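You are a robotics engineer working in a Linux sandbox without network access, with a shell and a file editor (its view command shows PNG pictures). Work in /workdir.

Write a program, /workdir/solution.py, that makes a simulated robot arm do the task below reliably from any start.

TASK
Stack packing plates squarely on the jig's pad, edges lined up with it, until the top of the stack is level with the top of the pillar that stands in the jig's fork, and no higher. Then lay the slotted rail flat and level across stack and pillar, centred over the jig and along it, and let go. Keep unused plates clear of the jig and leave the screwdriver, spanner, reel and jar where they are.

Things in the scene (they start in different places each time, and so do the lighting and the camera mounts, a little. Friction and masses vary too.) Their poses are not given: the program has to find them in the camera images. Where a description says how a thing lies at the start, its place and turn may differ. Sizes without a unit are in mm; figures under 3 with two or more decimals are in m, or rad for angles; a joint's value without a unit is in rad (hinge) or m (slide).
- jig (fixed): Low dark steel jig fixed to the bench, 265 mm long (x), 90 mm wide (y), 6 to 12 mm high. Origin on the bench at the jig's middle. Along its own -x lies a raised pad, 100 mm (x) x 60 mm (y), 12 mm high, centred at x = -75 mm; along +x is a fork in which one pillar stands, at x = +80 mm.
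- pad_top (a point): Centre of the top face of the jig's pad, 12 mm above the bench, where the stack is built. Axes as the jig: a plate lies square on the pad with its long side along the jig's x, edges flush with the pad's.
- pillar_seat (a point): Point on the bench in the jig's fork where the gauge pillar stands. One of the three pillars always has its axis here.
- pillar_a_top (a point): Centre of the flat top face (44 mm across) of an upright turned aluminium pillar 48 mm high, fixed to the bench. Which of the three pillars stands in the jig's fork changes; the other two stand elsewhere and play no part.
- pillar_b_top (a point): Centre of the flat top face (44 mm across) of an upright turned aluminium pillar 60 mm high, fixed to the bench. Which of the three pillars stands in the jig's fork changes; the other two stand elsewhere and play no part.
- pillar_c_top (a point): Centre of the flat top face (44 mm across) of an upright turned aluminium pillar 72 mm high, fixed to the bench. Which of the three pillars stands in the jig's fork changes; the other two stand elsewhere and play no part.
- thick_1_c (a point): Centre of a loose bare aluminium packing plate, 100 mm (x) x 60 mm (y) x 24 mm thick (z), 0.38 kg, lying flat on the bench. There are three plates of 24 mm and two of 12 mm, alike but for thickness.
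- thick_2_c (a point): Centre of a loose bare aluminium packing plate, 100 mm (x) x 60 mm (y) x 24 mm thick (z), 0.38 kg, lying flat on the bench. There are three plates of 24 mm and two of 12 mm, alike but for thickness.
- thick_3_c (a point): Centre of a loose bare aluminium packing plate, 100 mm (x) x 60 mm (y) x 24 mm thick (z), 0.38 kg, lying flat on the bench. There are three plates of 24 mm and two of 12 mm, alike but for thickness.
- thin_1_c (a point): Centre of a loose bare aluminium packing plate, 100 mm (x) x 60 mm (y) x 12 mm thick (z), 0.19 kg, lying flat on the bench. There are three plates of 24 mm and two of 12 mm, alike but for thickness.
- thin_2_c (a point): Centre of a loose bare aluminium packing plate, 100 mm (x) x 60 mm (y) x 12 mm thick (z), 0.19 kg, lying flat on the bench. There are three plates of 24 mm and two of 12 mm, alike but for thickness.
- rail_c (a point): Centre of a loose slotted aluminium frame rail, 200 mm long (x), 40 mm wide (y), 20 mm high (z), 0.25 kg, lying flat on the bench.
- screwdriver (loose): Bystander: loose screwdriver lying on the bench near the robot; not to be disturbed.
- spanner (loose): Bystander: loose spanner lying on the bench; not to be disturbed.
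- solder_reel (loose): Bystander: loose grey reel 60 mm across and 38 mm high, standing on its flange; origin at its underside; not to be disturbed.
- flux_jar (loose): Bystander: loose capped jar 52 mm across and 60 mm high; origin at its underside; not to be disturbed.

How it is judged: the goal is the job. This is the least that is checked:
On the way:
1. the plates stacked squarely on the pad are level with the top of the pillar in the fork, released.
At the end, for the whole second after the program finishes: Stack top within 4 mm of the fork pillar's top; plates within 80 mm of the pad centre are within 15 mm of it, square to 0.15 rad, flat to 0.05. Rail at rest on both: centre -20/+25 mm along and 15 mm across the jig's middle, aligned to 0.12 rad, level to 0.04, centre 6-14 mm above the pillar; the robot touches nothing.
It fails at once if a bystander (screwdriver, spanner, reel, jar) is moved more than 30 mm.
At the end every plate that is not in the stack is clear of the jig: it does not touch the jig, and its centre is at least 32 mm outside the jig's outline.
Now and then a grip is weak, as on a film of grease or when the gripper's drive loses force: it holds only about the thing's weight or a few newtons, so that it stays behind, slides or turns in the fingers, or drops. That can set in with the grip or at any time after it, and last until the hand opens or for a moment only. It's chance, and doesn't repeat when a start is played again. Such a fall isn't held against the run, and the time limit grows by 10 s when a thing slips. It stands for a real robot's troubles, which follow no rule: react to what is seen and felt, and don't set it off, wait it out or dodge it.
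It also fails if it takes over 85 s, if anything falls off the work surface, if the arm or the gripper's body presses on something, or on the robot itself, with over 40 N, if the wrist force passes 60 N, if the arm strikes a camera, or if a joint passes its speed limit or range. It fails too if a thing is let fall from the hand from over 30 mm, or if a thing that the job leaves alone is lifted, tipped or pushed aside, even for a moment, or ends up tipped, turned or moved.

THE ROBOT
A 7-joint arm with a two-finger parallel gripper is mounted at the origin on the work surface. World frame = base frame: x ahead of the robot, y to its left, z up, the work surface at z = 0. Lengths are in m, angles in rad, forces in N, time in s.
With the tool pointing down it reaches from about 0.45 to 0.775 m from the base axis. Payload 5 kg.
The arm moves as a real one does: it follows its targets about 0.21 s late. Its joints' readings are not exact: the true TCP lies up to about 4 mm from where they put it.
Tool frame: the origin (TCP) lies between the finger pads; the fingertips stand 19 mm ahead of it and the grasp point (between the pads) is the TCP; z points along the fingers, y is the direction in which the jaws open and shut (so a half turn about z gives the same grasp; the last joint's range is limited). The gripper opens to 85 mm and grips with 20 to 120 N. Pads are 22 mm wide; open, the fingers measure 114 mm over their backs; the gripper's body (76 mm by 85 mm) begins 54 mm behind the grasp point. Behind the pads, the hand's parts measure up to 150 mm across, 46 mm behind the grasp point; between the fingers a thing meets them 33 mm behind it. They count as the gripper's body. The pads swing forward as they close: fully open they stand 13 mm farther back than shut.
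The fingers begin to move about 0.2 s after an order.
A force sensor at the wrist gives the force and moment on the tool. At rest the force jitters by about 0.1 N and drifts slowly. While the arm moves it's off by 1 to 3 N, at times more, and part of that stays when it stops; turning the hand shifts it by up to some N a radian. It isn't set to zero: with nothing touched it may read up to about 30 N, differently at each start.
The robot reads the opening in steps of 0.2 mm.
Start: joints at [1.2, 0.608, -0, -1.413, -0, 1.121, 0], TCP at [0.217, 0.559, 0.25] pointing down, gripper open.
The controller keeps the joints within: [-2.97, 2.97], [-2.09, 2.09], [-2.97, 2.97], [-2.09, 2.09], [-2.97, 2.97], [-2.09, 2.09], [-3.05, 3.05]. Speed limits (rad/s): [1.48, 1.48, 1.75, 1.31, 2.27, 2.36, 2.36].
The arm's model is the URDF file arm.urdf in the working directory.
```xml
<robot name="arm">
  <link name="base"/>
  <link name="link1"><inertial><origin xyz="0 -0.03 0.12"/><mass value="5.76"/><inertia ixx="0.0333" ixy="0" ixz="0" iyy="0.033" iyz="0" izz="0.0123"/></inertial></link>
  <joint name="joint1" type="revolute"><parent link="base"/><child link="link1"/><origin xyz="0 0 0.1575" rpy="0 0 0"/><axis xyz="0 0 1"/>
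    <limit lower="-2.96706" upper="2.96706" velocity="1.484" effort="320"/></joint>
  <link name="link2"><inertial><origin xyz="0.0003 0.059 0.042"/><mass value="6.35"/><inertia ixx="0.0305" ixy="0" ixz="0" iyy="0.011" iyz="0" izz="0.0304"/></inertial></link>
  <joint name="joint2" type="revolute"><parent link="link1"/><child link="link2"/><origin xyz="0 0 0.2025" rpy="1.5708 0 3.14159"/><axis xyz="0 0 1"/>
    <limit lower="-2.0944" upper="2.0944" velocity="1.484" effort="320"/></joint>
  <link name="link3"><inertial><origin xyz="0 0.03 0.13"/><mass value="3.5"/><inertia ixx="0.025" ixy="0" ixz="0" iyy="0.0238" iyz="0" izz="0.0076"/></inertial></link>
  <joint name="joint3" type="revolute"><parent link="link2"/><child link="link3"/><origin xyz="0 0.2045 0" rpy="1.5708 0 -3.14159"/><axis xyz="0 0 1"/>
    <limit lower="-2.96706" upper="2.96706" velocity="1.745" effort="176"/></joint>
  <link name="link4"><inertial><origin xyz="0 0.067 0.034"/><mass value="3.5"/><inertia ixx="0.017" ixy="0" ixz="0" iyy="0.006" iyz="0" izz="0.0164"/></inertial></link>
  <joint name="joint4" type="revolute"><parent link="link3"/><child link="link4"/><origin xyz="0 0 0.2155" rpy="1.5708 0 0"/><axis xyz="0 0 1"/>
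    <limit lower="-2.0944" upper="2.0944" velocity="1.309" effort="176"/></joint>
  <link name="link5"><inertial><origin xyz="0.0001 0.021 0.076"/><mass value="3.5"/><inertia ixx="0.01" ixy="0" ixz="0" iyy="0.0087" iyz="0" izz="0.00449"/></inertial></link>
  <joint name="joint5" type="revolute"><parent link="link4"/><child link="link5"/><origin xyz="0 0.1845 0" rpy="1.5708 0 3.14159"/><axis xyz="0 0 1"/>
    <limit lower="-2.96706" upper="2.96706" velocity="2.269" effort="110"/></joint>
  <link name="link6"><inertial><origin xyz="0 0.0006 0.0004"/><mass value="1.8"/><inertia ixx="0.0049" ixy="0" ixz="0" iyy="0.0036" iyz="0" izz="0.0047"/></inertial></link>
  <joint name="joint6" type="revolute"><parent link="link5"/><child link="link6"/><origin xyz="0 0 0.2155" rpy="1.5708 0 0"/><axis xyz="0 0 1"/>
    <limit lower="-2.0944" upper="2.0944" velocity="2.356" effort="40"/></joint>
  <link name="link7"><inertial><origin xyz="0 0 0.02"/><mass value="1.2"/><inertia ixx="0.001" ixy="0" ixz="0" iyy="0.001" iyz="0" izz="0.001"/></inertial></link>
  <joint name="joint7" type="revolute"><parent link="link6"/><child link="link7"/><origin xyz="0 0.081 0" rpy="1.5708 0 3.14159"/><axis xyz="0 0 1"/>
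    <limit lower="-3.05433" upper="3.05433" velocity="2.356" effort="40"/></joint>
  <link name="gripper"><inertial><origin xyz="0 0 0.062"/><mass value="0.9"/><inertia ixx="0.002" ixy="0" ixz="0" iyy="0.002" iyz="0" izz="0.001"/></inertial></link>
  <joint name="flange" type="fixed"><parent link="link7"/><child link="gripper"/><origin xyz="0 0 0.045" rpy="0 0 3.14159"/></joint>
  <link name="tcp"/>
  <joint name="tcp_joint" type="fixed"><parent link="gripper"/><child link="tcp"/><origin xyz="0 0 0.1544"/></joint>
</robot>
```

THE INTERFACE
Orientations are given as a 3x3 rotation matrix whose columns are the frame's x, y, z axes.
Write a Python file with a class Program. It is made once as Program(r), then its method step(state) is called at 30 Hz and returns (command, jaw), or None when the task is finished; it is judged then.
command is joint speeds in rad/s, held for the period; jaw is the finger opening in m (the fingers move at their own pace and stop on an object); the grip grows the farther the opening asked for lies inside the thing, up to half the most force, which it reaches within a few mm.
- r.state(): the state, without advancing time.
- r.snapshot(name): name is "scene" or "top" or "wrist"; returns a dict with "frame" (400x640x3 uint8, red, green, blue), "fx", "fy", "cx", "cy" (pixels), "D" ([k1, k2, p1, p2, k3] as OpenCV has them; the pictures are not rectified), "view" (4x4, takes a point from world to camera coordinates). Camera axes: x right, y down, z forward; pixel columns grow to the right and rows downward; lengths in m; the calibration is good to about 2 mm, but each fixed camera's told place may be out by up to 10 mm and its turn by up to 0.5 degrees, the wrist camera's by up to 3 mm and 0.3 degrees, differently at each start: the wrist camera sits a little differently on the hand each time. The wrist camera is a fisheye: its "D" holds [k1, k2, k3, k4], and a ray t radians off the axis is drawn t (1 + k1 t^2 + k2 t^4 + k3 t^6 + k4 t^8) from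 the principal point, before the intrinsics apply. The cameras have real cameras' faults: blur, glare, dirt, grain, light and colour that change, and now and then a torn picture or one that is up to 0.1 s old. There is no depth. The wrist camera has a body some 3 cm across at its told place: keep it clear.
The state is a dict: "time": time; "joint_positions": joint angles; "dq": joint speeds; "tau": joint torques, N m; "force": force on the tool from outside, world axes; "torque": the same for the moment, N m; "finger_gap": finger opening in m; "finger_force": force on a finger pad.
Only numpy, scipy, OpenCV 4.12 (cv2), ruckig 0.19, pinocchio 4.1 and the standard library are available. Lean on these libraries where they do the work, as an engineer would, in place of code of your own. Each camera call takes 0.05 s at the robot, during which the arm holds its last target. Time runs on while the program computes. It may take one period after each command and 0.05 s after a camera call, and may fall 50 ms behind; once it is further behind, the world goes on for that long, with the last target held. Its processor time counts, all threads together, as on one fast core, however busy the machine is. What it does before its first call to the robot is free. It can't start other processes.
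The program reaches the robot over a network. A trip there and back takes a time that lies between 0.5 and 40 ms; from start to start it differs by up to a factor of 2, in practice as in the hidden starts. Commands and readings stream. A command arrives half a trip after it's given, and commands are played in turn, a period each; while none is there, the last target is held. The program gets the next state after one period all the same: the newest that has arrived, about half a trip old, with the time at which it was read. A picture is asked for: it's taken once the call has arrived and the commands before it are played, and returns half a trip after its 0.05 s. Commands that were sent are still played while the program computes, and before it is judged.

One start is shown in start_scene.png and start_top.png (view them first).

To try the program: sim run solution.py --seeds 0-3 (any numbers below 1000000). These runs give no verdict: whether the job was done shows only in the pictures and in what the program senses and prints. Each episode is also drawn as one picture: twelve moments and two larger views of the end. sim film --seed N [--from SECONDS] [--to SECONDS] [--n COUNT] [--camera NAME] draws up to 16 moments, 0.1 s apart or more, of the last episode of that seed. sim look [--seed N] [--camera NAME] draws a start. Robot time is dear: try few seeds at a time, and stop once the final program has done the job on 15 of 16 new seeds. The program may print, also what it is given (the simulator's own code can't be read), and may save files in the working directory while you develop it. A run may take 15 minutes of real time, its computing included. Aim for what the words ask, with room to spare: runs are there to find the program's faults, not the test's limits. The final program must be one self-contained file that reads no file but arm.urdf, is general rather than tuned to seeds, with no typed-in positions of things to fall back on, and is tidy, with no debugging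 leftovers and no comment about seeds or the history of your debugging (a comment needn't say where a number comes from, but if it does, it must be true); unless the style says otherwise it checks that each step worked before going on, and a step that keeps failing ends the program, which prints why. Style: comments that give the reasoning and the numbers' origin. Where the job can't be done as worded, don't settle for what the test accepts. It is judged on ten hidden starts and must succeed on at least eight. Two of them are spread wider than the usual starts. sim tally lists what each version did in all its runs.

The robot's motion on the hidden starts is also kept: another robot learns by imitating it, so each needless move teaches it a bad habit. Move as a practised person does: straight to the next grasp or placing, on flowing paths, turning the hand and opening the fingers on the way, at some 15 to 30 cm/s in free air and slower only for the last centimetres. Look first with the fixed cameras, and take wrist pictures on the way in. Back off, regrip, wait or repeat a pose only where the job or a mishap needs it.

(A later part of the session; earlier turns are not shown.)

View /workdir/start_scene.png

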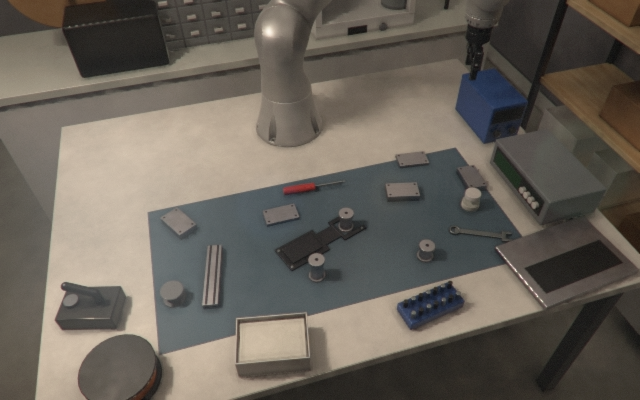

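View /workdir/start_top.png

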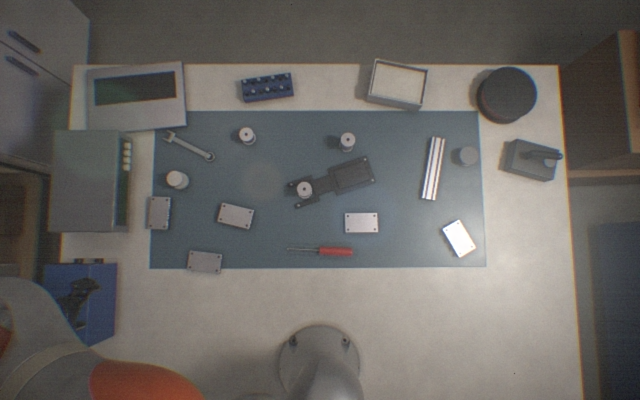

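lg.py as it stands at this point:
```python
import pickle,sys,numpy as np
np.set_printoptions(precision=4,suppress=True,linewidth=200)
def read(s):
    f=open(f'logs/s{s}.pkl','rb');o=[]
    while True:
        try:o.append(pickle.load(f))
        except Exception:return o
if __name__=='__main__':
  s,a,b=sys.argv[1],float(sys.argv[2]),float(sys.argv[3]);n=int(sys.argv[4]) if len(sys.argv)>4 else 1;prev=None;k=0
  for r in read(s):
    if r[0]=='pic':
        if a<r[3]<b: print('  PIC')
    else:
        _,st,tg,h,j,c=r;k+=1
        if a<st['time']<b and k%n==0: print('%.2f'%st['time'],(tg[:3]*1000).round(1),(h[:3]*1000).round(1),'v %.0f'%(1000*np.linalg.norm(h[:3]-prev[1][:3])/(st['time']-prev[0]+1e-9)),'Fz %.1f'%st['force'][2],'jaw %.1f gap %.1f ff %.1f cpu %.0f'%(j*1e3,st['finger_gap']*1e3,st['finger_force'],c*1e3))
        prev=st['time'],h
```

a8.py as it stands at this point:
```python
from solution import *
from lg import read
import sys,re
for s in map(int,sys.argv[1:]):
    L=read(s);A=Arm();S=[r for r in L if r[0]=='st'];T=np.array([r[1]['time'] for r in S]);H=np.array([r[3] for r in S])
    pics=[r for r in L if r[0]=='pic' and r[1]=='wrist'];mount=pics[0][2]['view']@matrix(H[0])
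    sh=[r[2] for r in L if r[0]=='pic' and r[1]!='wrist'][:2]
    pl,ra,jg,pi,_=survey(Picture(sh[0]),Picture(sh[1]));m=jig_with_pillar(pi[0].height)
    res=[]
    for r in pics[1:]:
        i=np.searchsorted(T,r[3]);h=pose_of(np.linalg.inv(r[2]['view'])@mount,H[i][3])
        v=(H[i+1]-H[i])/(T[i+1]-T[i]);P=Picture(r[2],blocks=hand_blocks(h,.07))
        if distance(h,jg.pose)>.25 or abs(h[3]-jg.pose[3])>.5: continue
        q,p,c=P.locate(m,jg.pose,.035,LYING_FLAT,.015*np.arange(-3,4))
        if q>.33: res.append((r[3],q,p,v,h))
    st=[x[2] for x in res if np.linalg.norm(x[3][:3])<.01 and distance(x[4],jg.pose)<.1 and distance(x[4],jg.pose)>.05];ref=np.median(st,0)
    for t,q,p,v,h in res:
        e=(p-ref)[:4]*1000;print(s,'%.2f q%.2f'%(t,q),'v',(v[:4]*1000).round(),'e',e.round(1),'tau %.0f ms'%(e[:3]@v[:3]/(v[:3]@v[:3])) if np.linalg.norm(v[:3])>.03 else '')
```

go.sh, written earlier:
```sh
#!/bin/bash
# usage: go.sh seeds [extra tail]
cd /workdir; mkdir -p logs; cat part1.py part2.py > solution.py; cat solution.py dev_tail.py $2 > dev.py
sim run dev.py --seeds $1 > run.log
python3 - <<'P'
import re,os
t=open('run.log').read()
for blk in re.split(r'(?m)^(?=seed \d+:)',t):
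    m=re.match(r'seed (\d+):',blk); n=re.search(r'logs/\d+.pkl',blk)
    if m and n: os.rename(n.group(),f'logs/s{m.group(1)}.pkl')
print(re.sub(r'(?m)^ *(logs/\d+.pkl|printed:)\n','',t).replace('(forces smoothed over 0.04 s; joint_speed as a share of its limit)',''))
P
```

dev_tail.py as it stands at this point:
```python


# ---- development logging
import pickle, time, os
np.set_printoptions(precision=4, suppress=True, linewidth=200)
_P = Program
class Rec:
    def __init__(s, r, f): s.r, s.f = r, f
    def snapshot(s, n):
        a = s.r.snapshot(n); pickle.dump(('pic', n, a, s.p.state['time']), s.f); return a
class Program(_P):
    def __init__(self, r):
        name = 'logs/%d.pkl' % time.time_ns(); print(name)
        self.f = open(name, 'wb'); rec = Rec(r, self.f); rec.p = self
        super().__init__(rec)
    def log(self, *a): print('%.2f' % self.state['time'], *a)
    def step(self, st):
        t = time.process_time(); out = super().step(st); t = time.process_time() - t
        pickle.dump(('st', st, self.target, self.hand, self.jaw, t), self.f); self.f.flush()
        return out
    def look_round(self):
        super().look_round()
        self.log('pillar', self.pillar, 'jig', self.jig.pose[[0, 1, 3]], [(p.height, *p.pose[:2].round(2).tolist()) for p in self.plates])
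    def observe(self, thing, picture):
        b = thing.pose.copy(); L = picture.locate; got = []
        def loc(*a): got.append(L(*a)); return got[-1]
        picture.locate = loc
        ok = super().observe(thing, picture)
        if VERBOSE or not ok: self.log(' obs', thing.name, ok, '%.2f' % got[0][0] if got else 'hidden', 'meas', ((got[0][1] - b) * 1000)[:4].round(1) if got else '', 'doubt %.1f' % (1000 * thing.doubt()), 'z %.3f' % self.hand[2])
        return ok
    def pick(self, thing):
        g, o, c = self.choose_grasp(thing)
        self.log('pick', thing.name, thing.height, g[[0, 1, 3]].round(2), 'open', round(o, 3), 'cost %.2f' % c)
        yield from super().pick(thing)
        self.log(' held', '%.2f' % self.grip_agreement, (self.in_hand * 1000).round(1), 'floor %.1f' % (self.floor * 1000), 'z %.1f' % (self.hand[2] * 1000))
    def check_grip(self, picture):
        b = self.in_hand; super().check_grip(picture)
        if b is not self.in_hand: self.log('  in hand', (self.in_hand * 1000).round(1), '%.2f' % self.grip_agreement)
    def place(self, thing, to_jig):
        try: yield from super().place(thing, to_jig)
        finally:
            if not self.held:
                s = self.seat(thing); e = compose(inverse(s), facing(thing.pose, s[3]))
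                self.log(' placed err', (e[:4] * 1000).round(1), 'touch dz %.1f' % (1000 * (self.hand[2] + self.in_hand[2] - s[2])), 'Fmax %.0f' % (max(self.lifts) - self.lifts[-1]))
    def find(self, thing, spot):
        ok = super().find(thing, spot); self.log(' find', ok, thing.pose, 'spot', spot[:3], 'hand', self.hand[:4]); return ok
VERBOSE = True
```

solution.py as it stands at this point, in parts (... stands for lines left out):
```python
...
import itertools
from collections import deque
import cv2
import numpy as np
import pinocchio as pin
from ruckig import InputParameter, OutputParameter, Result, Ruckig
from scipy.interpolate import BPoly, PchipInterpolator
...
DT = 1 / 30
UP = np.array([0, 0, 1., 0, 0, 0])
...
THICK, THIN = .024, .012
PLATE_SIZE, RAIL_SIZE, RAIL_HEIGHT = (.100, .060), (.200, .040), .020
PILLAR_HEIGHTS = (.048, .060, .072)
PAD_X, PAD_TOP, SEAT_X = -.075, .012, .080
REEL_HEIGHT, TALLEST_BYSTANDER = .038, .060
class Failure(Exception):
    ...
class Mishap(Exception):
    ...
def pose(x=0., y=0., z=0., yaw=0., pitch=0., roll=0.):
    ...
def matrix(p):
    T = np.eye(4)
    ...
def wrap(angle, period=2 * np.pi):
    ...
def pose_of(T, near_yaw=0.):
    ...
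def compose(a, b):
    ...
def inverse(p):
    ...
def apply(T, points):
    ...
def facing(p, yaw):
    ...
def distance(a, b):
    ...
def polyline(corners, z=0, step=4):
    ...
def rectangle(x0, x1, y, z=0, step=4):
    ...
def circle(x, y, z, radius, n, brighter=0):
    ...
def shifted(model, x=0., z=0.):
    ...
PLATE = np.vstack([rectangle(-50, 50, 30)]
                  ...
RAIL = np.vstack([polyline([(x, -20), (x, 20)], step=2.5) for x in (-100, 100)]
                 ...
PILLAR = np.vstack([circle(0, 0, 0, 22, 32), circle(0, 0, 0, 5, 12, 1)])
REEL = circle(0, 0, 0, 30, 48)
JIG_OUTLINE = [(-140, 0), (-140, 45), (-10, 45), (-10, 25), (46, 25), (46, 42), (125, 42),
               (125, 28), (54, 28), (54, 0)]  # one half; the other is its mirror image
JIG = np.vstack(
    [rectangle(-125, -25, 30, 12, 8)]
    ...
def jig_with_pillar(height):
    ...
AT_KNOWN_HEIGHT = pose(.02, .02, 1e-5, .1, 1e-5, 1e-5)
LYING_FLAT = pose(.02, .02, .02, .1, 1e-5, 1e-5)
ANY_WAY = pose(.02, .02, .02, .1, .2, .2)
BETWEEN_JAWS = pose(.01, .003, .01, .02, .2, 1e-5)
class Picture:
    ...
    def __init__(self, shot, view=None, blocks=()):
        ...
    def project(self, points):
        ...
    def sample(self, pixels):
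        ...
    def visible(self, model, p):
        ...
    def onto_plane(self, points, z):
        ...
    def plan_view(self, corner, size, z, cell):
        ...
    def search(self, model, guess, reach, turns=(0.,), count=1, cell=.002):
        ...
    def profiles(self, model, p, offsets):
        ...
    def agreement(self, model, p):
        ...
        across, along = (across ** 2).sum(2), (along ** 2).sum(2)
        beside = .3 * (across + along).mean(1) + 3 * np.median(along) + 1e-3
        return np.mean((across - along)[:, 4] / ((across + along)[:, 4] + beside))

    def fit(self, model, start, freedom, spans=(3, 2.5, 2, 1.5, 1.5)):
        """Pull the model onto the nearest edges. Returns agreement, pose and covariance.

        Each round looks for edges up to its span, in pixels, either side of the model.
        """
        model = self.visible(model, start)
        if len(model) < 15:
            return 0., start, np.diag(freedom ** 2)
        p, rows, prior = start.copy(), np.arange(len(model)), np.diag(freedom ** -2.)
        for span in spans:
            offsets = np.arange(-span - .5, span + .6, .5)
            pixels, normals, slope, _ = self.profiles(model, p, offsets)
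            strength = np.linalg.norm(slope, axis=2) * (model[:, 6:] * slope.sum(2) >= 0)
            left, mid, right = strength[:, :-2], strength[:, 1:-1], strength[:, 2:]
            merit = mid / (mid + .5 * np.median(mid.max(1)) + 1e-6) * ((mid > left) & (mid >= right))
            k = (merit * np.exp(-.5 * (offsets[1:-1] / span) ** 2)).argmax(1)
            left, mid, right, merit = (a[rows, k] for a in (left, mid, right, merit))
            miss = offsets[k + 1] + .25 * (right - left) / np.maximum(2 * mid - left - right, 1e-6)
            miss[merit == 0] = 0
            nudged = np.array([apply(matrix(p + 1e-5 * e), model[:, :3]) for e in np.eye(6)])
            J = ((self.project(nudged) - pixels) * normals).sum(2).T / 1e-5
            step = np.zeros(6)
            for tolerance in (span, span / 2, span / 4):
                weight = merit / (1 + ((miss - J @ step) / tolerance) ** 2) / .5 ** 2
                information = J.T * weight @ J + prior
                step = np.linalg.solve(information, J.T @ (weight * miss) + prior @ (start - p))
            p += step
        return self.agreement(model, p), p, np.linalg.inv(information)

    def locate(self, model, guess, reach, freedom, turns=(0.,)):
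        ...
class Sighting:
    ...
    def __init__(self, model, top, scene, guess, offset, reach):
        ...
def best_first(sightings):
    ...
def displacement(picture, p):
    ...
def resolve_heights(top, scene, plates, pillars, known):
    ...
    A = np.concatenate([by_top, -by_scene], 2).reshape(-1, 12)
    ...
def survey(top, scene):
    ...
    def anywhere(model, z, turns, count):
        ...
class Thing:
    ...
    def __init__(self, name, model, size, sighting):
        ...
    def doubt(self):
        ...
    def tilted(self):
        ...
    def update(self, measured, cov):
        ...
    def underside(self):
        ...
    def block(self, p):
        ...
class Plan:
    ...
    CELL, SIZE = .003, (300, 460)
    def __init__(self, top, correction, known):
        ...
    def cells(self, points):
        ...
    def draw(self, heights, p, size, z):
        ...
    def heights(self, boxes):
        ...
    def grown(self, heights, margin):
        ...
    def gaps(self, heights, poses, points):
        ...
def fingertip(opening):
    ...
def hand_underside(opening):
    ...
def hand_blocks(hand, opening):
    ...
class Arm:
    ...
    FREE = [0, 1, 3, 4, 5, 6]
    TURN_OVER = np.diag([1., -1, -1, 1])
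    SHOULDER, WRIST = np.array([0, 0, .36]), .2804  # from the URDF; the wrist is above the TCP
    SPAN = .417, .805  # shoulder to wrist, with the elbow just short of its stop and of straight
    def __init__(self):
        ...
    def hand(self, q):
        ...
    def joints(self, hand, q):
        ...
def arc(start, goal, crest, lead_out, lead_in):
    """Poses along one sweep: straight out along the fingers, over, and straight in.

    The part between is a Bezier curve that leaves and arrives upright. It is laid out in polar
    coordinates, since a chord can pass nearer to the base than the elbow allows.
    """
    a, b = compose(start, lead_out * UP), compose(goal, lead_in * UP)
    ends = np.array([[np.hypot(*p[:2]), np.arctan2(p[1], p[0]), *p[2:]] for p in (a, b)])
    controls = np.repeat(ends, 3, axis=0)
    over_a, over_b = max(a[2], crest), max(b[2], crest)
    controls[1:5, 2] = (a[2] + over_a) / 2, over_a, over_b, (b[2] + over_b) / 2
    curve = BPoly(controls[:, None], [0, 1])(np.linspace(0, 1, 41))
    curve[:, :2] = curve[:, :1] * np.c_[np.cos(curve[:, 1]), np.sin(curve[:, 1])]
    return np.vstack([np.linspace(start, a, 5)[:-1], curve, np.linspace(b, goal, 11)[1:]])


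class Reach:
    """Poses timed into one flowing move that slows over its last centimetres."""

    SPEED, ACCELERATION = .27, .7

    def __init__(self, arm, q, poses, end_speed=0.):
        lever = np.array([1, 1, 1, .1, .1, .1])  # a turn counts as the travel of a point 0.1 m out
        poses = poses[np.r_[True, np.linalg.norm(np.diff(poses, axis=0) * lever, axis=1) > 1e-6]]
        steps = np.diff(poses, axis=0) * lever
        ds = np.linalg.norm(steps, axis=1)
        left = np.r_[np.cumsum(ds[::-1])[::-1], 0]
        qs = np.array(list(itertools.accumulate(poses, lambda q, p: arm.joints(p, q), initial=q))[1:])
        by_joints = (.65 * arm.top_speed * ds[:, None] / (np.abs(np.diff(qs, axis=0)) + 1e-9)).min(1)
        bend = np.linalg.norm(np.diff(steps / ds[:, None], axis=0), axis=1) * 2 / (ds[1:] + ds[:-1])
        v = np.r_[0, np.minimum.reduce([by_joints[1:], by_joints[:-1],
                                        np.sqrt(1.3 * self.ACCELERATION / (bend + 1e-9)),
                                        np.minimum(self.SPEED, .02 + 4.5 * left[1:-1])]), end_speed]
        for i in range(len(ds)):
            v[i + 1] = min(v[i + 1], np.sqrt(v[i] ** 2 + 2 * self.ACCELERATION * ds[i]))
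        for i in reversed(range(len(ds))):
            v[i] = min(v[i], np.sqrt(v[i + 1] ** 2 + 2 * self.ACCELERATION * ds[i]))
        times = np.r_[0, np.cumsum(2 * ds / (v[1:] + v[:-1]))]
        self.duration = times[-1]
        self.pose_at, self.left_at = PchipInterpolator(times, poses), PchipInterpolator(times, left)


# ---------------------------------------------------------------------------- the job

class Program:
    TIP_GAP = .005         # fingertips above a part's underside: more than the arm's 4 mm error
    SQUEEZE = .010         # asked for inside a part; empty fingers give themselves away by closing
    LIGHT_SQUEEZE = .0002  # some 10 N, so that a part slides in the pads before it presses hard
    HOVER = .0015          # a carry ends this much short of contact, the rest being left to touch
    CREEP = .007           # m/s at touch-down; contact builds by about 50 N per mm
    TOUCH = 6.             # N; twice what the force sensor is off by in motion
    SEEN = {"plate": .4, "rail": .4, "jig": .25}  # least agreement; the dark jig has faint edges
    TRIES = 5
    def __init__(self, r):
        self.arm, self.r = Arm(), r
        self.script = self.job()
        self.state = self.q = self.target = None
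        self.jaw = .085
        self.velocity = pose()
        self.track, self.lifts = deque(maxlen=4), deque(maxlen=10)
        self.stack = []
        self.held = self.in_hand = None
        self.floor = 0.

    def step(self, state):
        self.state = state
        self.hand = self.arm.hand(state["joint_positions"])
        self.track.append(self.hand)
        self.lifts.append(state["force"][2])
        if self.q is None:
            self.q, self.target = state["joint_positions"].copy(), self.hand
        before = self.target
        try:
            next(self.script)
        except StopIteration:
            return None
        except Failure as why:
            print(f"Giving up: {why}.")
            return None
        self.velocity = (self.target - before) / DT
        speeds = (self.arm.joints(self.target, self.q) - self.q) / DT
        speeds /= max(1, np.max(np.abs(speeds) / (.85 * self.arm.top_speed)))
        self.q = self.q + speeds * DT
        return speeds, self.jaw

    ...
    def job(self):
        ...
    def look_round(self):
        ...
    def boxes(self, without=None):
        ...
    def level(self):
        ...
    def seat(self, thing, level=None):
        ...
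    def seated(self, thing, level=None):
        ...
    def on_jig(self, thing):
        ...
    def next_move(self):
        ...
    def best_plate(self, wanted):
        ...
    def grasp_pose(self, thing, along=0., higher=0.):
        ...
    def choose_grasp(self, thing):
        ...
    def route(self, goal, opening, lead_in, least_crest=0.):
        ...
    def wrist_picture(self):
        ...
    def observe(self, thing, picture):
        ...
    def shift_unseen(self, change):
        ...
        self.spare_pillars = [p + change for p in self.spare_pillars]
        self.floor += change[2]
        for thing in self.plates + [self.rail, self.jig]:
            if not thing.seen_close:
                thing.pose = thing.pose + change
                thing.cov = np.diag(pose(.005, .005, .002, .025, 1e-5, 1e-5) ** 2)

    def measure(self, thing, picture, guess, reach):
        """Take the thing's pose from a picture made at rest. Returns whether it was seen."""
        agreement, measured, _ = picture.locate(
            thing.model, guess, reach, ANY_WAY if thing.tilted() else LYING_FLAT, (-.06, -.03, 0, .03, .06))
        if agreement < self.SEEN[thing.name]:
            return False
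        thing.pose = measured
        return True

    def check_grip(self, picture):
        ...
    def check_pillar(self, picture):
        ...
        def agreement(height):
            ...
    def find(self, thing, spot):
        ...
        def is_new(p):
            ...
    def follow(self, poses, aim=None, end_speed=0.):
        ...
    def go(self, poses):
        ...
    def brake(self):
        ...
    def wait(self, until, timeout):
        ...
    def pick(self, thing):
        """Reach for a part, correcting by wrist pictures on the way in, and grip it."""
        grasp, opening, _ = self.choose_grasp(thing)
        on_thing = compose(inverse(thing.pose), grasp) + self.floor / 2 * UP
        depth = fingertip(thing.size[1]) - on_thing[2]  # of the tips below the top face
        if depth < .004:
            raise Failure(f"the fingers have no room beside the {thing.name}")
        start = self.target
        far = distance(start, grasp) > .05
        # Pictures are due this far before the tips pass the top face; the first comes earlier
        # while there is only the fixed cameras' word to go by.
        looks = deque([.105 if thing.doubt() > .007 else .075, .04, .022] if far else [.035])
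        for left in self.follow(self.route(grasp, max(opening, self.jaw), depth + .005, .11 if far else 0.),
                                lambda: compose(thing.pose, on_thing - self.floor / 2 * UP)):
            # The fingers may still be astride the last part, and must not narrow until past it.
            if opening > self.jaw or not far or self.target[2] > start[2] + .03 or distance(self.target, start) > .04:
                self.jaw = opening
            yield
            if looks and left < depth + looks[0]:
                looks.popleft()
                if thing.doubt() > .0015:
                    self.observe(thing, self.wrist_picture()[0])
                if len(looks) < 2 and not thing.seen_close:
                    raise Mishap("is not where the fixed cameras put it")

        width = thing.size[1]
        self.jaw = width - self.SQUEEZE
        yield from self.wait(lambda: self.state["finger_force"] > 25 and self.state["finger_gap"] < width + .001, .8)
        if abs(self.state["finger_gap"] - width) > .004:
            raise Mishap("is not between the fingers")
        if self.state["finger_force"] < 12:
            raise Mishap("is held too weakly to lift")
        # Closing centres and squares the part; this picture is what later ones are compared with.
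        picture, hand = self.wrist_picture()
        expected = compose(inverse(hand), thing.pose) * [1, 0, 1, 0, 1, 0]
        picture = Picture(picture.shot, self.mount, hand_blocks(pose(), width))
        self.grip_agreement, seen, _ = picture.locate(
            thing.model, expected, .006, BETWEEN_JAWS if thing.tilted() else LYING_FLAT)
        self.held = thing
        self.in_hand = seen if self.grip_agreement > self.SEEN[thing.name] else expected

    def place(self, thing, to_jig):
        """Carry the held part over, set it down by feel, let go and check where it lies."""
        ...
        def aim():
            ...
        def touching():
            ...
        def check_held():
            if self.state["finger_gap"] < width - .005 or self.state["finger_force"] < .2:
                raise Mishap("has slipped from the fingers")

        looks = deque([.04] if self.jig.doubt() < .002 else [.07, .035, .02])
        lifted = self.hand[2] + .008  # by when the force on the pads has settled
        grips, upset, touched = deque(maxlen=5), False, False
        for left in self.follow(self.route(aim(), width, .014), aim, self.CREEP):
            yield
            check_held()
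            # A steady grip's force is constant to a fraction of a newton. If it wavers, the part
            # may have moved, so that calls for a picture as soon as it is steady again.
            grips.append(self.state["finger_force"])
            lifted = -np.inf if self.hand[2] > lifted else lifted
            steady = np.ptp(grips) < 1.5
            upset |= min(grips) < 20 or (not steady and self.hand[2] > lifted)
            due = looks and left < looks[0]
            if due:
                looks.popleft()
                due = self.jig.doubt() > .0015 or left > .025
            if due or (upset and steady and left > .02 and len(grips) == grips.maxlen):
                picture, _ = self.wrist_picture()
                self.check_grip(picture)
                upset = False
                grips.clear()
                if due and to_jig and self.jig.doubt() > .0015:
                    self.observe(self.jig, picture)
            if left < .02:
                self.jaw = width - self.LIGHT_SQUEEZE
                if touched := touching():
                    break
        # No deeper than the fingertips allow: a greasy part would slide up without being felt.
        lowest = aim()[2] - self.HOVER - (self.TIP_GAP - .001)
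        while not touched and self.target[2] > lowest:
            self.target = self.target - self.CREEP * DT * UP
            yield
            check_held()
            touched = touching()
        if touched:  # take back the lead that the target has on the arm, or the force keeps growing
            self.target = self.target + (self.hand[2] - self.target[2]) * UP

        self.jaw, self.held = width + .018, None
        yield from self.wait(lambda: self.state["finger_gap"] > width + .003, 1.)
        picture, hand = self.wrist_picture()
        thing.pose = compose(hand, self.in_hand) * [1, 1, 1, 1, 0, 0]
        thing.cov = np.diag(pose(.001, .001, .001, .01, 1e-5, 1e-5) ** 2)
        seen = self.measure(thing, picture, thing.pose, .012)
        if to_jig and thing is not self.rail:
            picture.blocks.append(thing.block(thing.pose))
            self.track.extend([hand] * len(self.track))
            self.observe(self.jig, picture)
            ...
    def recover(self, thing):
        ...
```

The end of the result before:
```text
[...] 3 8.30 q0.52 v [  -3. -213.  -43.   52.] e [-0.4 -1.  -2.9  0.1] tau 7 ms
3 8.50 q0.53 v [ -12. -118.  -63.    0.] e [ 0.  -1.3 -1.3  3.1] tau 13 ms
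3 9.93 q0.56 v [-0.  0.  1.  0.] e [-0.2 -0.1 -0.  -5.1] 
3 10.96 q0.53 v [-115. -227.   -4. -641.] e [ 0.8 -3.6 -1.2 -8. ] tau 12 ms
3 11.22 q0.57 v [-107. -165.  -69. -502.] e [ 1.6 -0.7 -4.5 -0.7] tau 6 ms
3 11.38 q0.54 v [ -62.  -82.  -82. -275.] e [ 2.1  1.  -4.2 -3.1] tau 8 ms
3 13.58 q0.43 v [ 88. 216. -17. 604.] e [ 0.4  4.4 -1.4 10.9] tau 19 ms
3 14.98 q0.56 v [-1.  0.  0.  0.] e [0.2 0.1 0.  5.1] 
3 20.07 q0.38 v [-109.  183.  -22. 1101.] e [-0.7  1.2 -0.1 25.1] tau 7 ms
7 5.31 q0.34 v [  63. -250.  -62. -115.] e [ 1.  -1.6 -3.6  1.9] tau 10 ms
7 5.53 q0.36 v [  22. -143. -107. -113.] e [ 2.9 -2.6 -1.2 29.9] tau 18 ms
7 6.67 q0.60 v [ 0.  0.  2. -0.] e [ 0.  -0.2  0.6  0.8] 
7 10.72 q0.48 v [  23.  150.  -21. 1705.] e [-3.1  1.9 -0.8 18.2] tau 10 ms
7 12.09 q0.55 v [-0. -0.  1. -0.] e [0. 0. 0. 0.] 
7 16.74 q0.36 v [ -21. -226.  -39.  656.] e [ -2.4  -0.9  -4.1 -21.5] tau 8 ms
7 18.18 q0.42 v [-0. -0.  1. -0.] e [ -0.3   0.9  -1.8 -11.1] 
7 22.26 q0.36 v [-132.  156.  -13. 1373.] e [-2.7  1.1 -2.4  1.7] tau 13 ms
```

```bash
cd /workdir; cp solution.py old.py; python3 - <<'E'
t=open('part1.py').read()
def rep(a,b):
    global t
    assert t.count(a)==1,(t.count(a),a)
    t=t.replace(a,b)
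rep('''        Each round looks for edges up to its span, in pixels, either side of the model.
''','''        Each round looks for edges up to its span, in pixels, either side of the model. Blur
        pushes all edges towards their dark side, which would pass for a change of distance, so
        that spread is fitted too, as a seventh unknown.
''')
rep("np.diag(freedom ** -2.)\n","np.diag(np.r_[freedom, .3] ** -2.)\n")
rep("            step = np.zeros(6)\n","            J = np.c_[J, -np.sign(slope[rows, k + 1].sum(1))]\n            step = np.zeros(7)\n")
rep("prior @ (start - p))\n            p += step\n","prior @ np.r_[start - p, 0])\n            p += step[:6]\n")
rep("p, np.linalg.inv(information)\n","p, np.linalg.inv(information)[:6, :6]\n")
open('part1.py','w').write(t)
E
cat part1.py part2.py > solution.py; cat > a9.py <<'E'
import solution,old,sys
from solution import *
from lg import read
E={0:[],1:[]}
for s in map(int,sys.argv[1:]):
    L=read(s);A=Arm();S=[r for r in L if r[0]=='st'];T=np.array([r[1]['time'] for r in S]);H=np.array([r[3] for r in S])
    pics=[r for r in L if r[0]=='pic' and r[1]=='wrist'];mount=pics[0][2]['view']@matrix(H[0])
    info=[]
    for r in pics[1:]:
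        i=np.searchsorted(T,r[3]);h=pose_of(np.linalg.inv(r[2]['view'])@mount,H[i][3]);info.append((r,h,(H[i+1]-H[i])/(T[i+1]-T[i]),S[i][1]))
    for k,(r,h,v,st) in enumerate(info):
        if st['finger_force']>20 and h[2]<.03:
          m=PLATE if st['finger_gap']>.05 else RAIL;out=''
          for j,M in enumerate((old,solution)):
            ref=max((M.Picture(r[2],blocks=hand_blocks(h,st['finger_gap'])).locate(m,pose(h[0],h[1],z,h[3]),.008,LYING_FLAT) for z in (.012,.022)),key=lambda f:f[0])[1]
            out+=' | ref z %.1f'%(ref[2]*1e3)
            for r2,h2,v2,st2 in info[max(0,k-2):k]:
                if st2['finger_force']>1 or distance(h2,h)>.12: continue
                q,p,c=M.Picture(r2[2],blocks=hand_blocks(h2,.08)).locate(m,ref,.01,LYING_FLAT,(-.02,0,.02))
                e=(p-ref-.011*v2)[:3]*1e3;out+=' '+str(e.round(1));E[j].append(e)
          print(s,out)
for j in E: print(np.mean(E[j],0).round(2),np.std(E[j],0).round(2))
E
python3 a9.py 0 1 2 3 7;  python3 a8.py 0 1 2 7 | cut -c1-90 | awk 'NR%2'
```

```text
0  | ref z 25.0 [-2.7  3.4  5.7] [-1.2  3.6  6. ] | ref z 24.0 [-1.9  0.9  1.5] [-1.5  2.2  3.1]
0  | ref z 24.8 [1.1 3.6 3.5] [0.9 2.2 3.6] | ref z 24.1 [-0.   2.3  0.8] [0.1 1.8 1.6]
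0  | ref z 20.9 [-1.3 11.2 14.1] [-0.6  3.7  6.4] | ref z 20.0 [-0.9  6.   7.4] [-0.5  1.4  2.1]
1  | ref z 22.1 [-1.7  0.2  2.2] [-0.7  1.4  2.8] | ref z 22.6 [-2.1 -0.2  1.2] [-1.1  1.2  1.8]
1  | ref z 22.2 [-0.5 -0.5  0.1] [-0.  -1.6  3. ] | ref z 22.6 [-0.8 -0.5 -0.5] [-0.3 -1.6  2.4]
1  | ref z 23.1 [0.8 4.8 2.3] [1.6 2.4 1. ] | ref z 23.2 [0.8 2.7 0. ] [ 1.5  1.2 -0.7]
1  | ref z 18.9 [-0.2  1.2 -0.6] [ 0.7  0.9 -0.3] | ref z 19.1 [-0.2  1.2 -0.8] [ 0.7  0.9 -0.2]
2  | ref z 9.1 [-2.2  3.1  3.9] [-1.6  2.7  3.1] | ref z 8.7 [-2.1  2.   2.7] [-1.6  2.4  2.7]
2  | ref z 21.7 [-0.7  1.   0.2] [-0.5  0.7  0.7] | ref z 21.5 [-0.8  0.7 -0.3] [-0.6  0.5  0.3]
2  | ref z 21.8 [-1.4  0.   2.8] [-1.7 -0.4  2.7] | ref z 21.7 [-1.4  0.   2.9] [-1.7 -0.3  2.8]
2  | ref z 18.4 [-3.6  1.4  0.8] [-3.1  1.8  1.6] | ref z 18.5 [-3.4  1.   0.1] [-2.9  1.4  0.7]
3  | ref z 11.1 [-2.4  1.3  3.2] [-1.8  0.6  2.4] | ref z 11.1 [-2.3  0.6  2. ] [-1.7  0.2  1.7]
3  | ref z 11.1 [-1.5 -0.1  0.2] [-1.1 -0.4  1.8] | ref z 11.0 [-1.5  0.   0.4] [-1.1 -0.4  1.8]
3  | ref z 23.0 [0.4 3.1 1. ] [-0.1  1.9  1.9] | ref z 22.9 [ 0.1  2.  -0.8] [-0.2  1.7  1.5]
3  | ref z 20.5 [-1.5  3.6  3.3] [-0.8  2.1  1.8] | ref z 20.5 [-1.8  3.1  2.5] [-1.   1.7  0.8]
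7  | ref z 11.2 [-1.3  2.3  3.9] [-0.4  1.5  2.8] | ref z 11.2 [-1.1  1.1  2.2] [-0.3  0.8  1.6]
7  | ref z 22.6 [0.5 1.9 1.5] [0.3 1.7 1.9] | ref z 22.7 [-0.3  1.2  0. ] [-0.1  1.5  1.2]
7  | ref z 22.4 [ 1.2 -2.   2.6] [ 0.7 -1.5  0.8] | ref z 22.3 [ 0.9 -1.9  2. ] [ 0.2 -1.5 -0.7]
7  | ref z 19.0 [-2.6  1.5  2.1] [-1.9  2.   3.5] | ref z 19.1 [-2.7  1.   1.3] [-2.   1.8  2.8]
[-0.81  1.75  2.63] [1.26 2.2  2.46]
[-0.94  1.06  1.37] [1.1  1.4  1.53]
0 5.54 q0.45 v [ -49. -244.  -51.  634.] e [-2.6 -0.8  0.6 -6.7] tau 5 ms
0 7.13 q0.60 v [ 0. -0.  1. -0.] e [ 0.2  0.3 -0.4 -0.3] 
0 13.42 q0.52 v [-0.  0.  1.  0.] e [-0.2 -0.3  0.4  0.3] 
1 8.72 q0.40 v [ -33. -183.  -47. 1107.] e [-2.7 -0.1 -3.  -4.3] tau 7 ms
1 10.14 q0.55 v [ 0. -0.  1.  0.] e [ -0.9   0.   -0.4 -10.9] 
1 16.27 q0.50 v [ 0. -0.  1.  0.] e [ 0.9 -0.   0.4 10.9] 
1 20.32 q0.44 v [-165.  174.  -18. -227.] e [-2.3  2.3 -1.8 -7. ] tau 14 ms
2 6.83 q0.61 v [0. 0. 2. 0.] e [ 0.3  2.3  1.2 -1.6] 
2 10.75 q0.49 v [  62.  231.  -20. -555.] e [  3.6   5.8   0.9 -13.1] tau 27 ms
2 13.67 q0.64 v [ 68. 254. -40.  30.] e [-0.9  2.2 -3.6  4.2] tau 9 ms
2 16.64 q0.46 v [-147. -185.  -58.  -23.] e [ 0.   2.5 -2.5  7. ] tau -5 ms
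2 19.35 q0.50 v [ 146.  -84.  -70. -604.] e [  3.7   1.7   2.5 -20.4] tau 7 ms
2 23.12 q0.36 v [-0.  0.  1. -0.] e [ 1.4  3.1 -1.2 16.6] 
7 5.53 q0.39 v [  22. -143. -107. -113.] e [ 0.3 -2.3 -1.3  0. ] tau 15 ms
7 10.72 q0.48 v [  23.  150.  -21. 1705.] e [-2.8  2.2 -1.  19.7] tau 12 ms
7 16.74 q0.35 v [ -21. -226.  -39.  656.] e [ -1.8  -0.9  -3.1 -13.5] tau 7 ms
7 22.26 q0.36 v [-132.  156.  -13. 1373.] e [-1.9  1.  -1.1  5.8] tau 10 ms
```

```bash
cd /workdir; cat > ed.py <<'E'
class Ed:
    def __init__(s,f): s.f=f; s.t=open(f).read()
    def rep(s,a,b):
        assert s.t.count(a)==1,(s.t.count(a),a); s.t=s.t.replace(a,b)
    def between(s,a,b,new):
        i=s.t.index(a);j=s.t.index(b,i);s.t=s.t[:i]+new+s.t[j:]
    def save(s): open(s.f,'w').write(s.t)
E
python3 - <<'E'
from ed import Ed
e=Ed('part2.py')
e.rep("        self.track.append(self.hand)\n",'        self.track.append((state["time"], self.hand))\n')
e.rep("self.track, self.lifts = deque(maxlen=4), deque(maxlen=10)","self.track, self.lifts = deque(maxlen=3), deque(maxlen=10)")
e.rep("        self.floor = 0.\n","        self.floor, self.floor_measured = 0., False  # the bench's height according to the wrist camera\n")
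e.between("    def observe(","    def measure(",'''    def observe(self, thing, picture):
        """Correct the belief about a thing from a wrist picture, if it shows there."""
        if len(picture.visible(thing.model, thing.pose)) < .4 * len(thing.model):
            return
        # An old picture shows the thing moved as the hand has moved since. Pictures were measured
        # to be some 11 ms old as a rule, and are said to be up to 0.1 s old now and then.
        (then, earlier), (now, hand) = self.track[0], self.track[-1]
        drift = (compose(hand, compose(inverse(earlier), thing.pose)) - thing.pose) / (now - then)
        reach = .005 + 3 * thing.doubt() + .1 * np.hypot(*drift[:2])
        n = min(3, round((2 * np.sqrt(thing.cov[3, 3]) + .03 * abs(drift[3])) / .02))
        agreement, measured, cov = picture.locate(
            thing.model, thing.pose, reach, ANY_WAY if thing.tilted() else LYING_FLAT, .02 * np.arange(-n, n + 1))
        if agreement < self.SEEN[thing.name]:
            return
        measured = measured - .011 * drift
        # Two pictures taken at different speeds would not agree if either were old.
        fresh = thing.last_fix is not None and distance(measured, thing.last_fix) < .003
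        age = .007 if fresh else .04
        before, thing.last_fix = thing.pose, measured
        thing.update(measured, 3 * cov + np.diag(pose(.0007, .0007, .001, .004, .01, .01) ** 2)
                     + age ** 2 * np.outer(drift, drift))
        if not self.floor_measured and not thing.mishaps:
            self.floor = thing.pose[2] - thing.height
        if not thing.seen_close:
            thing.seen_close = True
            self.shift_unseen((thing.pose - before) * [1, 1, 0, 0, 0, 0])

    def unseen(self):
        return [thing for thing in self.plates + [self.rail, self.jig] if not thing.seen_close]

    def shift_unseen(self, change):
        """The fixed cameras' error is much the same all over the bench, so pass a correction on."""
        self.plan.corner = self.plan.corner + change[:2]
        self.spare_pillars = [p + change for p in self.spare_pillars]
        for thing in self.unseen():
            thing.pose = thing.pose + change
            thing.cov[0, 0] = thing.cov[1, 1] = .005 ** 2

    def set_floor(self, z):
        self.floor, self.floor_measured = z, True
        for thing in self.unseen():
            thing.pose = thing.pose + (z + thing.height - thing.pose[2]) * UP
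            thing.cov[2, 2] = .0007 ** 2

''')
e.rep("            self.track.extend([hand] * len(self.track))\n","")
e.rep('''        self.in_hand = seen if self.grip_agreement > self.SEEN[thing.name] else expected
''','''        self.in_hand = seen if self.grip_agreement > self.SEEN[thing.name] else expected
        if not thing.mishaps and not self.on_jig(thing):  # so it lies on the bench
            self.set_floor(hand[2] + self.in_hand[2] - thing.height)
''')
e.rep("HOVER = .0015 ","HOVER = .001  ")
e.save()
e=Ed('dev_tail.py')
e.rep("ok = super().observe(thing, picture)","super().observe(thing, picture); ok = (thing.pose != b).any()")
e.rep("VERBOSE = True","VERBOSE = False")
e.rep("'doubt %.1f'","'doubt %.1f'")
e.rep("        if VERBOSE or not ok:","        if VERBOSE or not ok or np.abs(got[0][1] - b)[:3].max() > (.015 if not s0 else .0035):")
e.rep("b = thing.pose.copy();","b = thing.pose.copy(); s0 = thing.seen_close;")
e.save()
E
./go.sh 16-21
```

```text
seed 16: ran (19.49 s, 0.5 s of it while the program computed)
  peaks : {'wrist_N': 33.91, 'joint_speed': 0.64}
    0.00 pillar 0.048 jig [ 0.5261 -0.1048  1.4743] [(0.012, 0.51, 0.17), (0.024, 0.43, 0.33), (0.024, 0.37, -0.21), (0.012, 0.45, -0.35), (0.024, 0.3, 0.36)]
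    0.00 pick plate 0.012 [0.51 0.17 0.53] open 0.08 cost 0.00
    4.27  held 0.93 [ 0.3 -0.4 -8.4 -3.  -0.   0. ] floor -0.5 z 19.8
    7.42  placed err [-0.   0.3  0.1  2.9] touch dz -0.8 Fmax 16
    7.42 pick plate 0.024 [ 0.37 -0.22  1.06] open 0.08 cost 0.00
    9.68  held 0.90 [-0.6 -0.4  5.2 -2.  -0.   0. ] floor 0.0 z 18.8
    11.91  placed err [-0.2 -0.3 -0.5  9.4] touch dz -0.3 Fmax 27
    11.91 pick rail 0.02 [ 0.63 -0.34  0.95] open 0.06 cost 0.00
    13.00  obs rail False hidden meas  doubt 5.0 z 0.095
    14.36  held 0.88 [ 0.6 -0.7 -2.4  3.   0.   0. ] floor 0.4 z 22.6
    17.18  placed err [-0.4  0.  -0.1  0.3] touch dz -1.1 Fmax 21
    Done: 2 plates and the rail on the 48 mm pillar.
seed 17: ran (26.48 s, 0.53 s of it while the program computed)
  peaks : {'wrist_N': 40.19, 'joint_speed': 0.65}
    0.00 pillar 0.072 jig [0.5172 0.0097 1.5434] [(0.012, 0.38, -0.17), (0.024, 0.64, 0.17), (0.012, 0.4, -0.45), (0.024, 0.35, 0.35), (0.024, 0.52, 0.49)]
    0.00 pick plate 0.024 [0.35 0.35 3.02] open 0.08 cost 0.00
    3.70  held 0.93 [-1.3 -0.5  5.   8.4  0.   0. ] floor 0.2 z 19.1
    7.40  placed err [ 0.1  0.4  0.5 -7.9] touch dz -0.6 Fmax 22
    7.40 pick plate 0.024 [0.64 0.17 2.04] open 0.08 cost 0.00
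    10.07  held 0.92 [ 0.6 -0.3  4.4  0.5  0.   0. ] floor 0.3 z 19.8
    12.97  placed err [ 0.1 -0.1 -0.1 -0.5] touch dz -1.3 Fmax 21
    12.97 pick plate 0.012 [ 0.39 -0.17  0.99] open 0.08 cost 0.00
    15.18  held 0.93 [-1.6 -0.5 -7.2 -6.8 -0.  -0. ] floor -0.1 z 19.0
    17.62  placed err [ 0.3  0.3 -0.1 -2. ] touch dz -1.0 Fmax 11
    17.62 pick rail 0.02 [ 0.61 -0.37 -0.39] open 0.06 cost 0.00
    20.68  held 0.91 [ 1.7 -0.7 -2.3 -1.3  0.2  0. ] floor 0.8 z 23.0
    24.18  placed err [-0.3 -0.1 -0.   0.7] touch dz -1.0 Fmax 17
    Done: 3 plates and the rail on the 72 mm pillar.
seed 18: ran (21.18 s, 0.51 s of it while the program computed)
  peaks : {'wrist_N': 30.22, 'joint_speed': 0.64}
    0.00 pillar 0.06 jig [ 0.5147 -0.0928  1.2935] [(0.012, 0.66, 0.3), (0.024, 0.42, 0.22), (0.012, 0.42, -0.31), (0.024, 0.49, 0.43), (0.024, 0.35, -0.42)]
    0.00 pick plate 0.024 [ 0.42  0.22 -0.12] open 0.08 cost 0.00
    3.99  held 0.90 [ 0.4 -1.5  4.  -0.3 -0.   0. ] floor 0.2 z 20.1
    6.12  obs jig True 0.59 meas [ 1.  -3.8 -0.6 16.1] doubt 1.3 z 0.085
    7.34  placed err [-0.1  0.7  0.8 -2. ] touch dz -0.5 Fmax 23
    7.34 pick plate 0.024 [ 0.34 -0.43 -0.32] open 0.08 cost 0.00
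    8.91  obs plate False hidden meas  doubt 5.0 z 0.092
    10.30  held 0.86 [-0.4 -1.7  4.3  0.4 -0.   0. ] floor -0.3 z 19.3
    13.32  placed err [-0.2  0.8 -0.5 -2.4] touch dz -1.3 Fmax 24
    13.32 pick rail 0.02 [ 0.63 -0.3  -0.5 ] open 0.06 cost 0.00
    16.02  held 0.87 [ 0.8 -1.8 -2.5  4.4  0.1 -0. ] floor 1.1 z 23.5
    18.88  placed err [-0.2  0.5  1.2 -6.4] touch dz -0.7 Fmax 20
    Done: 2 plates and the rail on the 60 mm pillar.
seed 19: ran (20.7 s, 0.5 s of it while the program computed)
  peaks : {'wrist_N': 26.78, 'joint_speed': 0.55}
    0.00 pillar 0.048 jig [ 0.608  -0.0082  1.2962] [(0.024, 0.44, -0.17), (0.012, 0.51, 0.42), (0.024, 0.59, 0.33), (0.024, 0.45, 0.26), (0.012, 0.34, -0.38)]
    0.00 pick plate 0.012 [0.51 0.42 2.5 ] open 0.08 cost 0.14
    3.71  held 0.93 [-1.1  0.6 -7.7 -4.8  0.   0. ] floor -0.9 z 18.7
    7.74  placed err [-0.4 -0.  -0.9  1.4] touch dz -1.0 Fmax 14
    7.74 pick plate 0.024 [ 0.44 -0.17  1.23] open 0.08 cost 0.00
    8.70  obs plate False hidden meas  doubt 5.0 z 0.093
    10.09  held 0.91 [-1.4  0.3  4.  -2.   0.   0. ] floor -1.6 z 18.3
    12.49  placed err [-0.1  0.  -1.1 -1.2] touch dz -1.1 Fmax 20
    12.49 pick rail 0.02 [ 0.49 -0.35  1.1 ] open 0.06 cost 0.00
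    13.85  obs rail False hidden meas  doubt 5.0 z 0.094
    14.24  obs rail True 0.86 meas [-1.9 -3.8 -1.2 -5.1] doubt 1.2 z 0.074
    15.21  held 0.90 [-1.1  0.4 -3.  -4.4 -0.   0. ] floor -1.3 z 21.6
    18.40  placed err [-0.4 -0.1 -0.6  0.7] touch dz -1.3 Fmax 20
    Done: 2 plates and the rail on the 48 mm pillar.
seed 20: ran (39.34 s, 0.94 s of it while the program computed)
  peaks : {'wrist_N': 38.77, 'joint_speed': 0.45}
    0.00 pillar 0.072 jig [ 0.4862 -0.0984  1.2978] [(0.024, 0.41, -0.32), (0.024, 0.47, 0.18), (0.024, 0.55, 0.34), (0.012, 0.52, -0.5), (0.012, 0.41, 0.33)]
    0.00 pick plate 0.012 [0.41 0.33 1.42] open 0.08 cost 0.00
    3.57  held 0.93 [ 0.1 -1.1 -8.3  3.1  0.2  0. ] floor -0.4 z 19.9
    7.47  placed err [ 0.3  0.4  0.4 -3. ] touch dz -1.2 Fmax 14
    7.47 pick plate 0.024 [ 0.41 -0.32  0.56] open 0.08 cost 0.00
    9.82  held 0.92 [-1.3 -1.3  4.  -4.   0.1  0. ] floor -1.1 z 18.9
    10.4 s: the plate has slipped from the fingers.
    10.89  find True [ 0.4641 -0.1773  0.0464  1.2846  0.      0.    ] spot [ 0.4136 -0.3135  0.0415] hand [ 0.4333 -0.2753  0.0766  0.7651]
    10.89 pick plate 0.024 [ 0.46 -0.18  1.28] open 0.08 cost 0.00
    11.66  obs plate True 0.48 meas [ 2.6 15.8  7.5  4.3] doubt 2.3 z 0.103
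    11.86  obs plate True 0.45 meas [-4.4  3.3  4.3 43.6] doubt 2.1 z 0.102
    12.03  obs plate True 0.53 meas [ 9.8 15.2  2.8 19.8] doubt 1.8 z 0.097
    13.5 s: the plate is not between the fingers.
    13.96  find True [ 0.4705 -0.1652  0.0443  1.2844 -0.     -0.    ] spot [ 0.4674 -0.1716  0.0541] hand [ 0.4674 -0.1716  0.0494  1.2484]
    13.96 pick plate 0.024 [0.48 0.19 0.74] open 0.08 cost 0.00
    17.09  held 0.92 [ 0.2 -1.2  4.   0.4  0.4  0. ] floor -0.6 z 19.4
    20.48  placed err [ 4.   6.7 -5.4  6.1] touch dz -4.0 Fmax 0
    20.5 s: the plate does not lie as it should.
    20.82  find True [ 0.4716 -0.1622  0.0574  1.2783  0.0613  0.092 ] spot [ 0.4628 -0.1631  0.0666] hand [ 0.4668 -0.1687  0.0638  1.2847]
    20.82 pick plate 0.024 [ 0.47 -0.16  1.28] open 0.08 cost 0.00
    21.15  obs plate True 0.76 meas [ -1.3  -7.1  -0.3 -17.2] doubt 0.9 z 0.064
    22.52  held 0.68 [  0.9   3.1   5.6   6.  -47.1  -0. ] floor -0.6 z 52.5
    24.52  placed err [10.7  3.8 -1.3 18.6] touch dz -3.9 Fmax 0
    24.5 s: the plate does not lie as it should.
    24.84  find True [ 0.4728 -0.1626  0.0576  1.2805  0.024   0.099 ] spot [ 0.4676 -0.1575  0.0707] hand [ 0.4707 -0.1708  0.0623  1.2793]
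    24.84 pick plate 0.024 [ 0.47 -0.16  1.28] open 0.08 cost 0.00
    25.15  obs plate True 0.71 meas [ -1.8  -6.2   5.4 -27.6] doubt 0.9 z 0.062
    26.52  held 0.68 [  0.6   3.1   4.3   2.1 -42.7  -0. ] floor -0.6 z 54.0
    28.51  placed err [  9.6   4.6  -0.6 -28.1] touch dz -4.0 Fmax 0
    28.5 s: the plate does not lie as it should.
    28.84  find True [ 0.4707 -0.1639  0.0554  1.2651 -0.0191 -0.2012] spot [ 0.4664 -0.1584  0.0714] hand [ 0.4709 -0.1705  0.0636  1.2831]
    28.84 pick plate 0.024 [ 0.47 -0.16  1.27] open 0.08 cost 0.14
    30.57  held 0.30 [ 0.   0.   4.5  0.  -0.   0. ] floor -0.6 z 50.9
    32.63  placed err [ 0.3  6.  -5.4 -3.7] touch dz -4.0 Fmax 0
    32.6 s: the plate does not lie as it should.
    32.97  find False [ 0.4625 -0.167   0.0667  1.2811 -0.      0.    ] spot [ 0.4625 -0.167   0.0667] hand [ 0.4681 -0.1689  0.0634  1.285 ]
    34.34  find True [ 0.4643 -0.1782  0.0468  1.293   0.      0.    ] spot [ 0.4625 -0.167   0.0667] hand [ 0.4627 -0.167   0.1497  1.285 ]
    34.34 pick plate 0.024 [ 0.46 -0.18  1.29] open 0.08 cost 0.00
    35.98  held 0.78 [ 0.7 -0.9  5.  -4.4 -0.   0. ] floor -0.6 z 42.6
    37.97  placed err [ 3.5  6.3 -5.4  9.3] touch dz -4.0 Fmax 0
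    38.0 s: the plate does not lie as it should.
    Giving up: 5 tries with the same plate went wrong.
seed 21: ran (25.91 s, 0.48 s of it while the program computed)
  peaks : {'wrist_N': 29.68, 'joint_speed': 0.64}
    0.00 pillar 0.072 jig [ 0.5396 -0.0897  1.303 ] [(0.024, 0.6, 0.18), (0.012, 0.47, 0.24), (0.012, 0.4, -0.38), (0.024, 0.31, -0.29), (0.024, 0.47, 0.41)]
    0.00 pick plate 0.012 [0.47 0.24 1.03] open 0.08 cost 0.00
    3.93  held 0.91 [-0.6 -1.4 -8.9 12.9 -0.1  0. ] floor -1.5 z 19.3
    7.30  placed err [ 0.7  0.2  0.5 -2.5] touch dz -0.8 Fmax 14
    7.30 pick plate 0.024 [0.6  0.17 0.57] open 0.08 cost 0.00
    10.27  held 0.92 [ -0.1   0.3   3.6 -13.1  -0.4   0. ] floor -1.7 z 18.8
    12.1 s: the plate has shifted in the fingers.
    12.09   in hand [  0.1  -1.8   1.6  15.4 -42.2   1.3] 0.88
    13.16  placed err [-0.8  0.4 -0.6 -3.7] touch dz 1.3 Fmax 18
    13.16 pick plate 0.024 [ 0.31 -0.29  0.45] open 0.08 cost 0.00
    14.45  obs plate False hidden meas  doubt 5.0 z 0.095
    15.85  held 0.89 [-1.8 -1.1  3.1 -7.2 -0.1  0. ] floor -2.5 z 18.3
    18.74  placed err [-0.1 -0.5 -1.  17.6] touch dz -2.0 Fmax 21
    18.74 pick rail 0.02 [ 0.66 -0.26  1.82] open 0.06 cost 0.00
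    21.07  held 0.87 [ 0.1 -1.7 -1.3 13.6  0.3 -0. ] floor 0.0 z 21.4
    23.60  placed err [ 0.1  0.1 -0.  -2.5] touch dz -0.3 Fmax 20
    Done: 3 plates and the rail on the 72 mm pillar.
seed 16 drawn, picture: /workdir/pics/film_34_16.png
seed 17 drawn, picture: /workdir/pics/film_34_17.png
seed 18 drawn, picture: /workdir/pics/film_34_18.png
seed 19 drawn, picture: /workdir/pics/film_34_19.png
seed 20 drawn, picture: /workdir/pics/film_34_20.png
seed 21 drawn, picture: /workdir/pics/film_34_21.png
6 run
```

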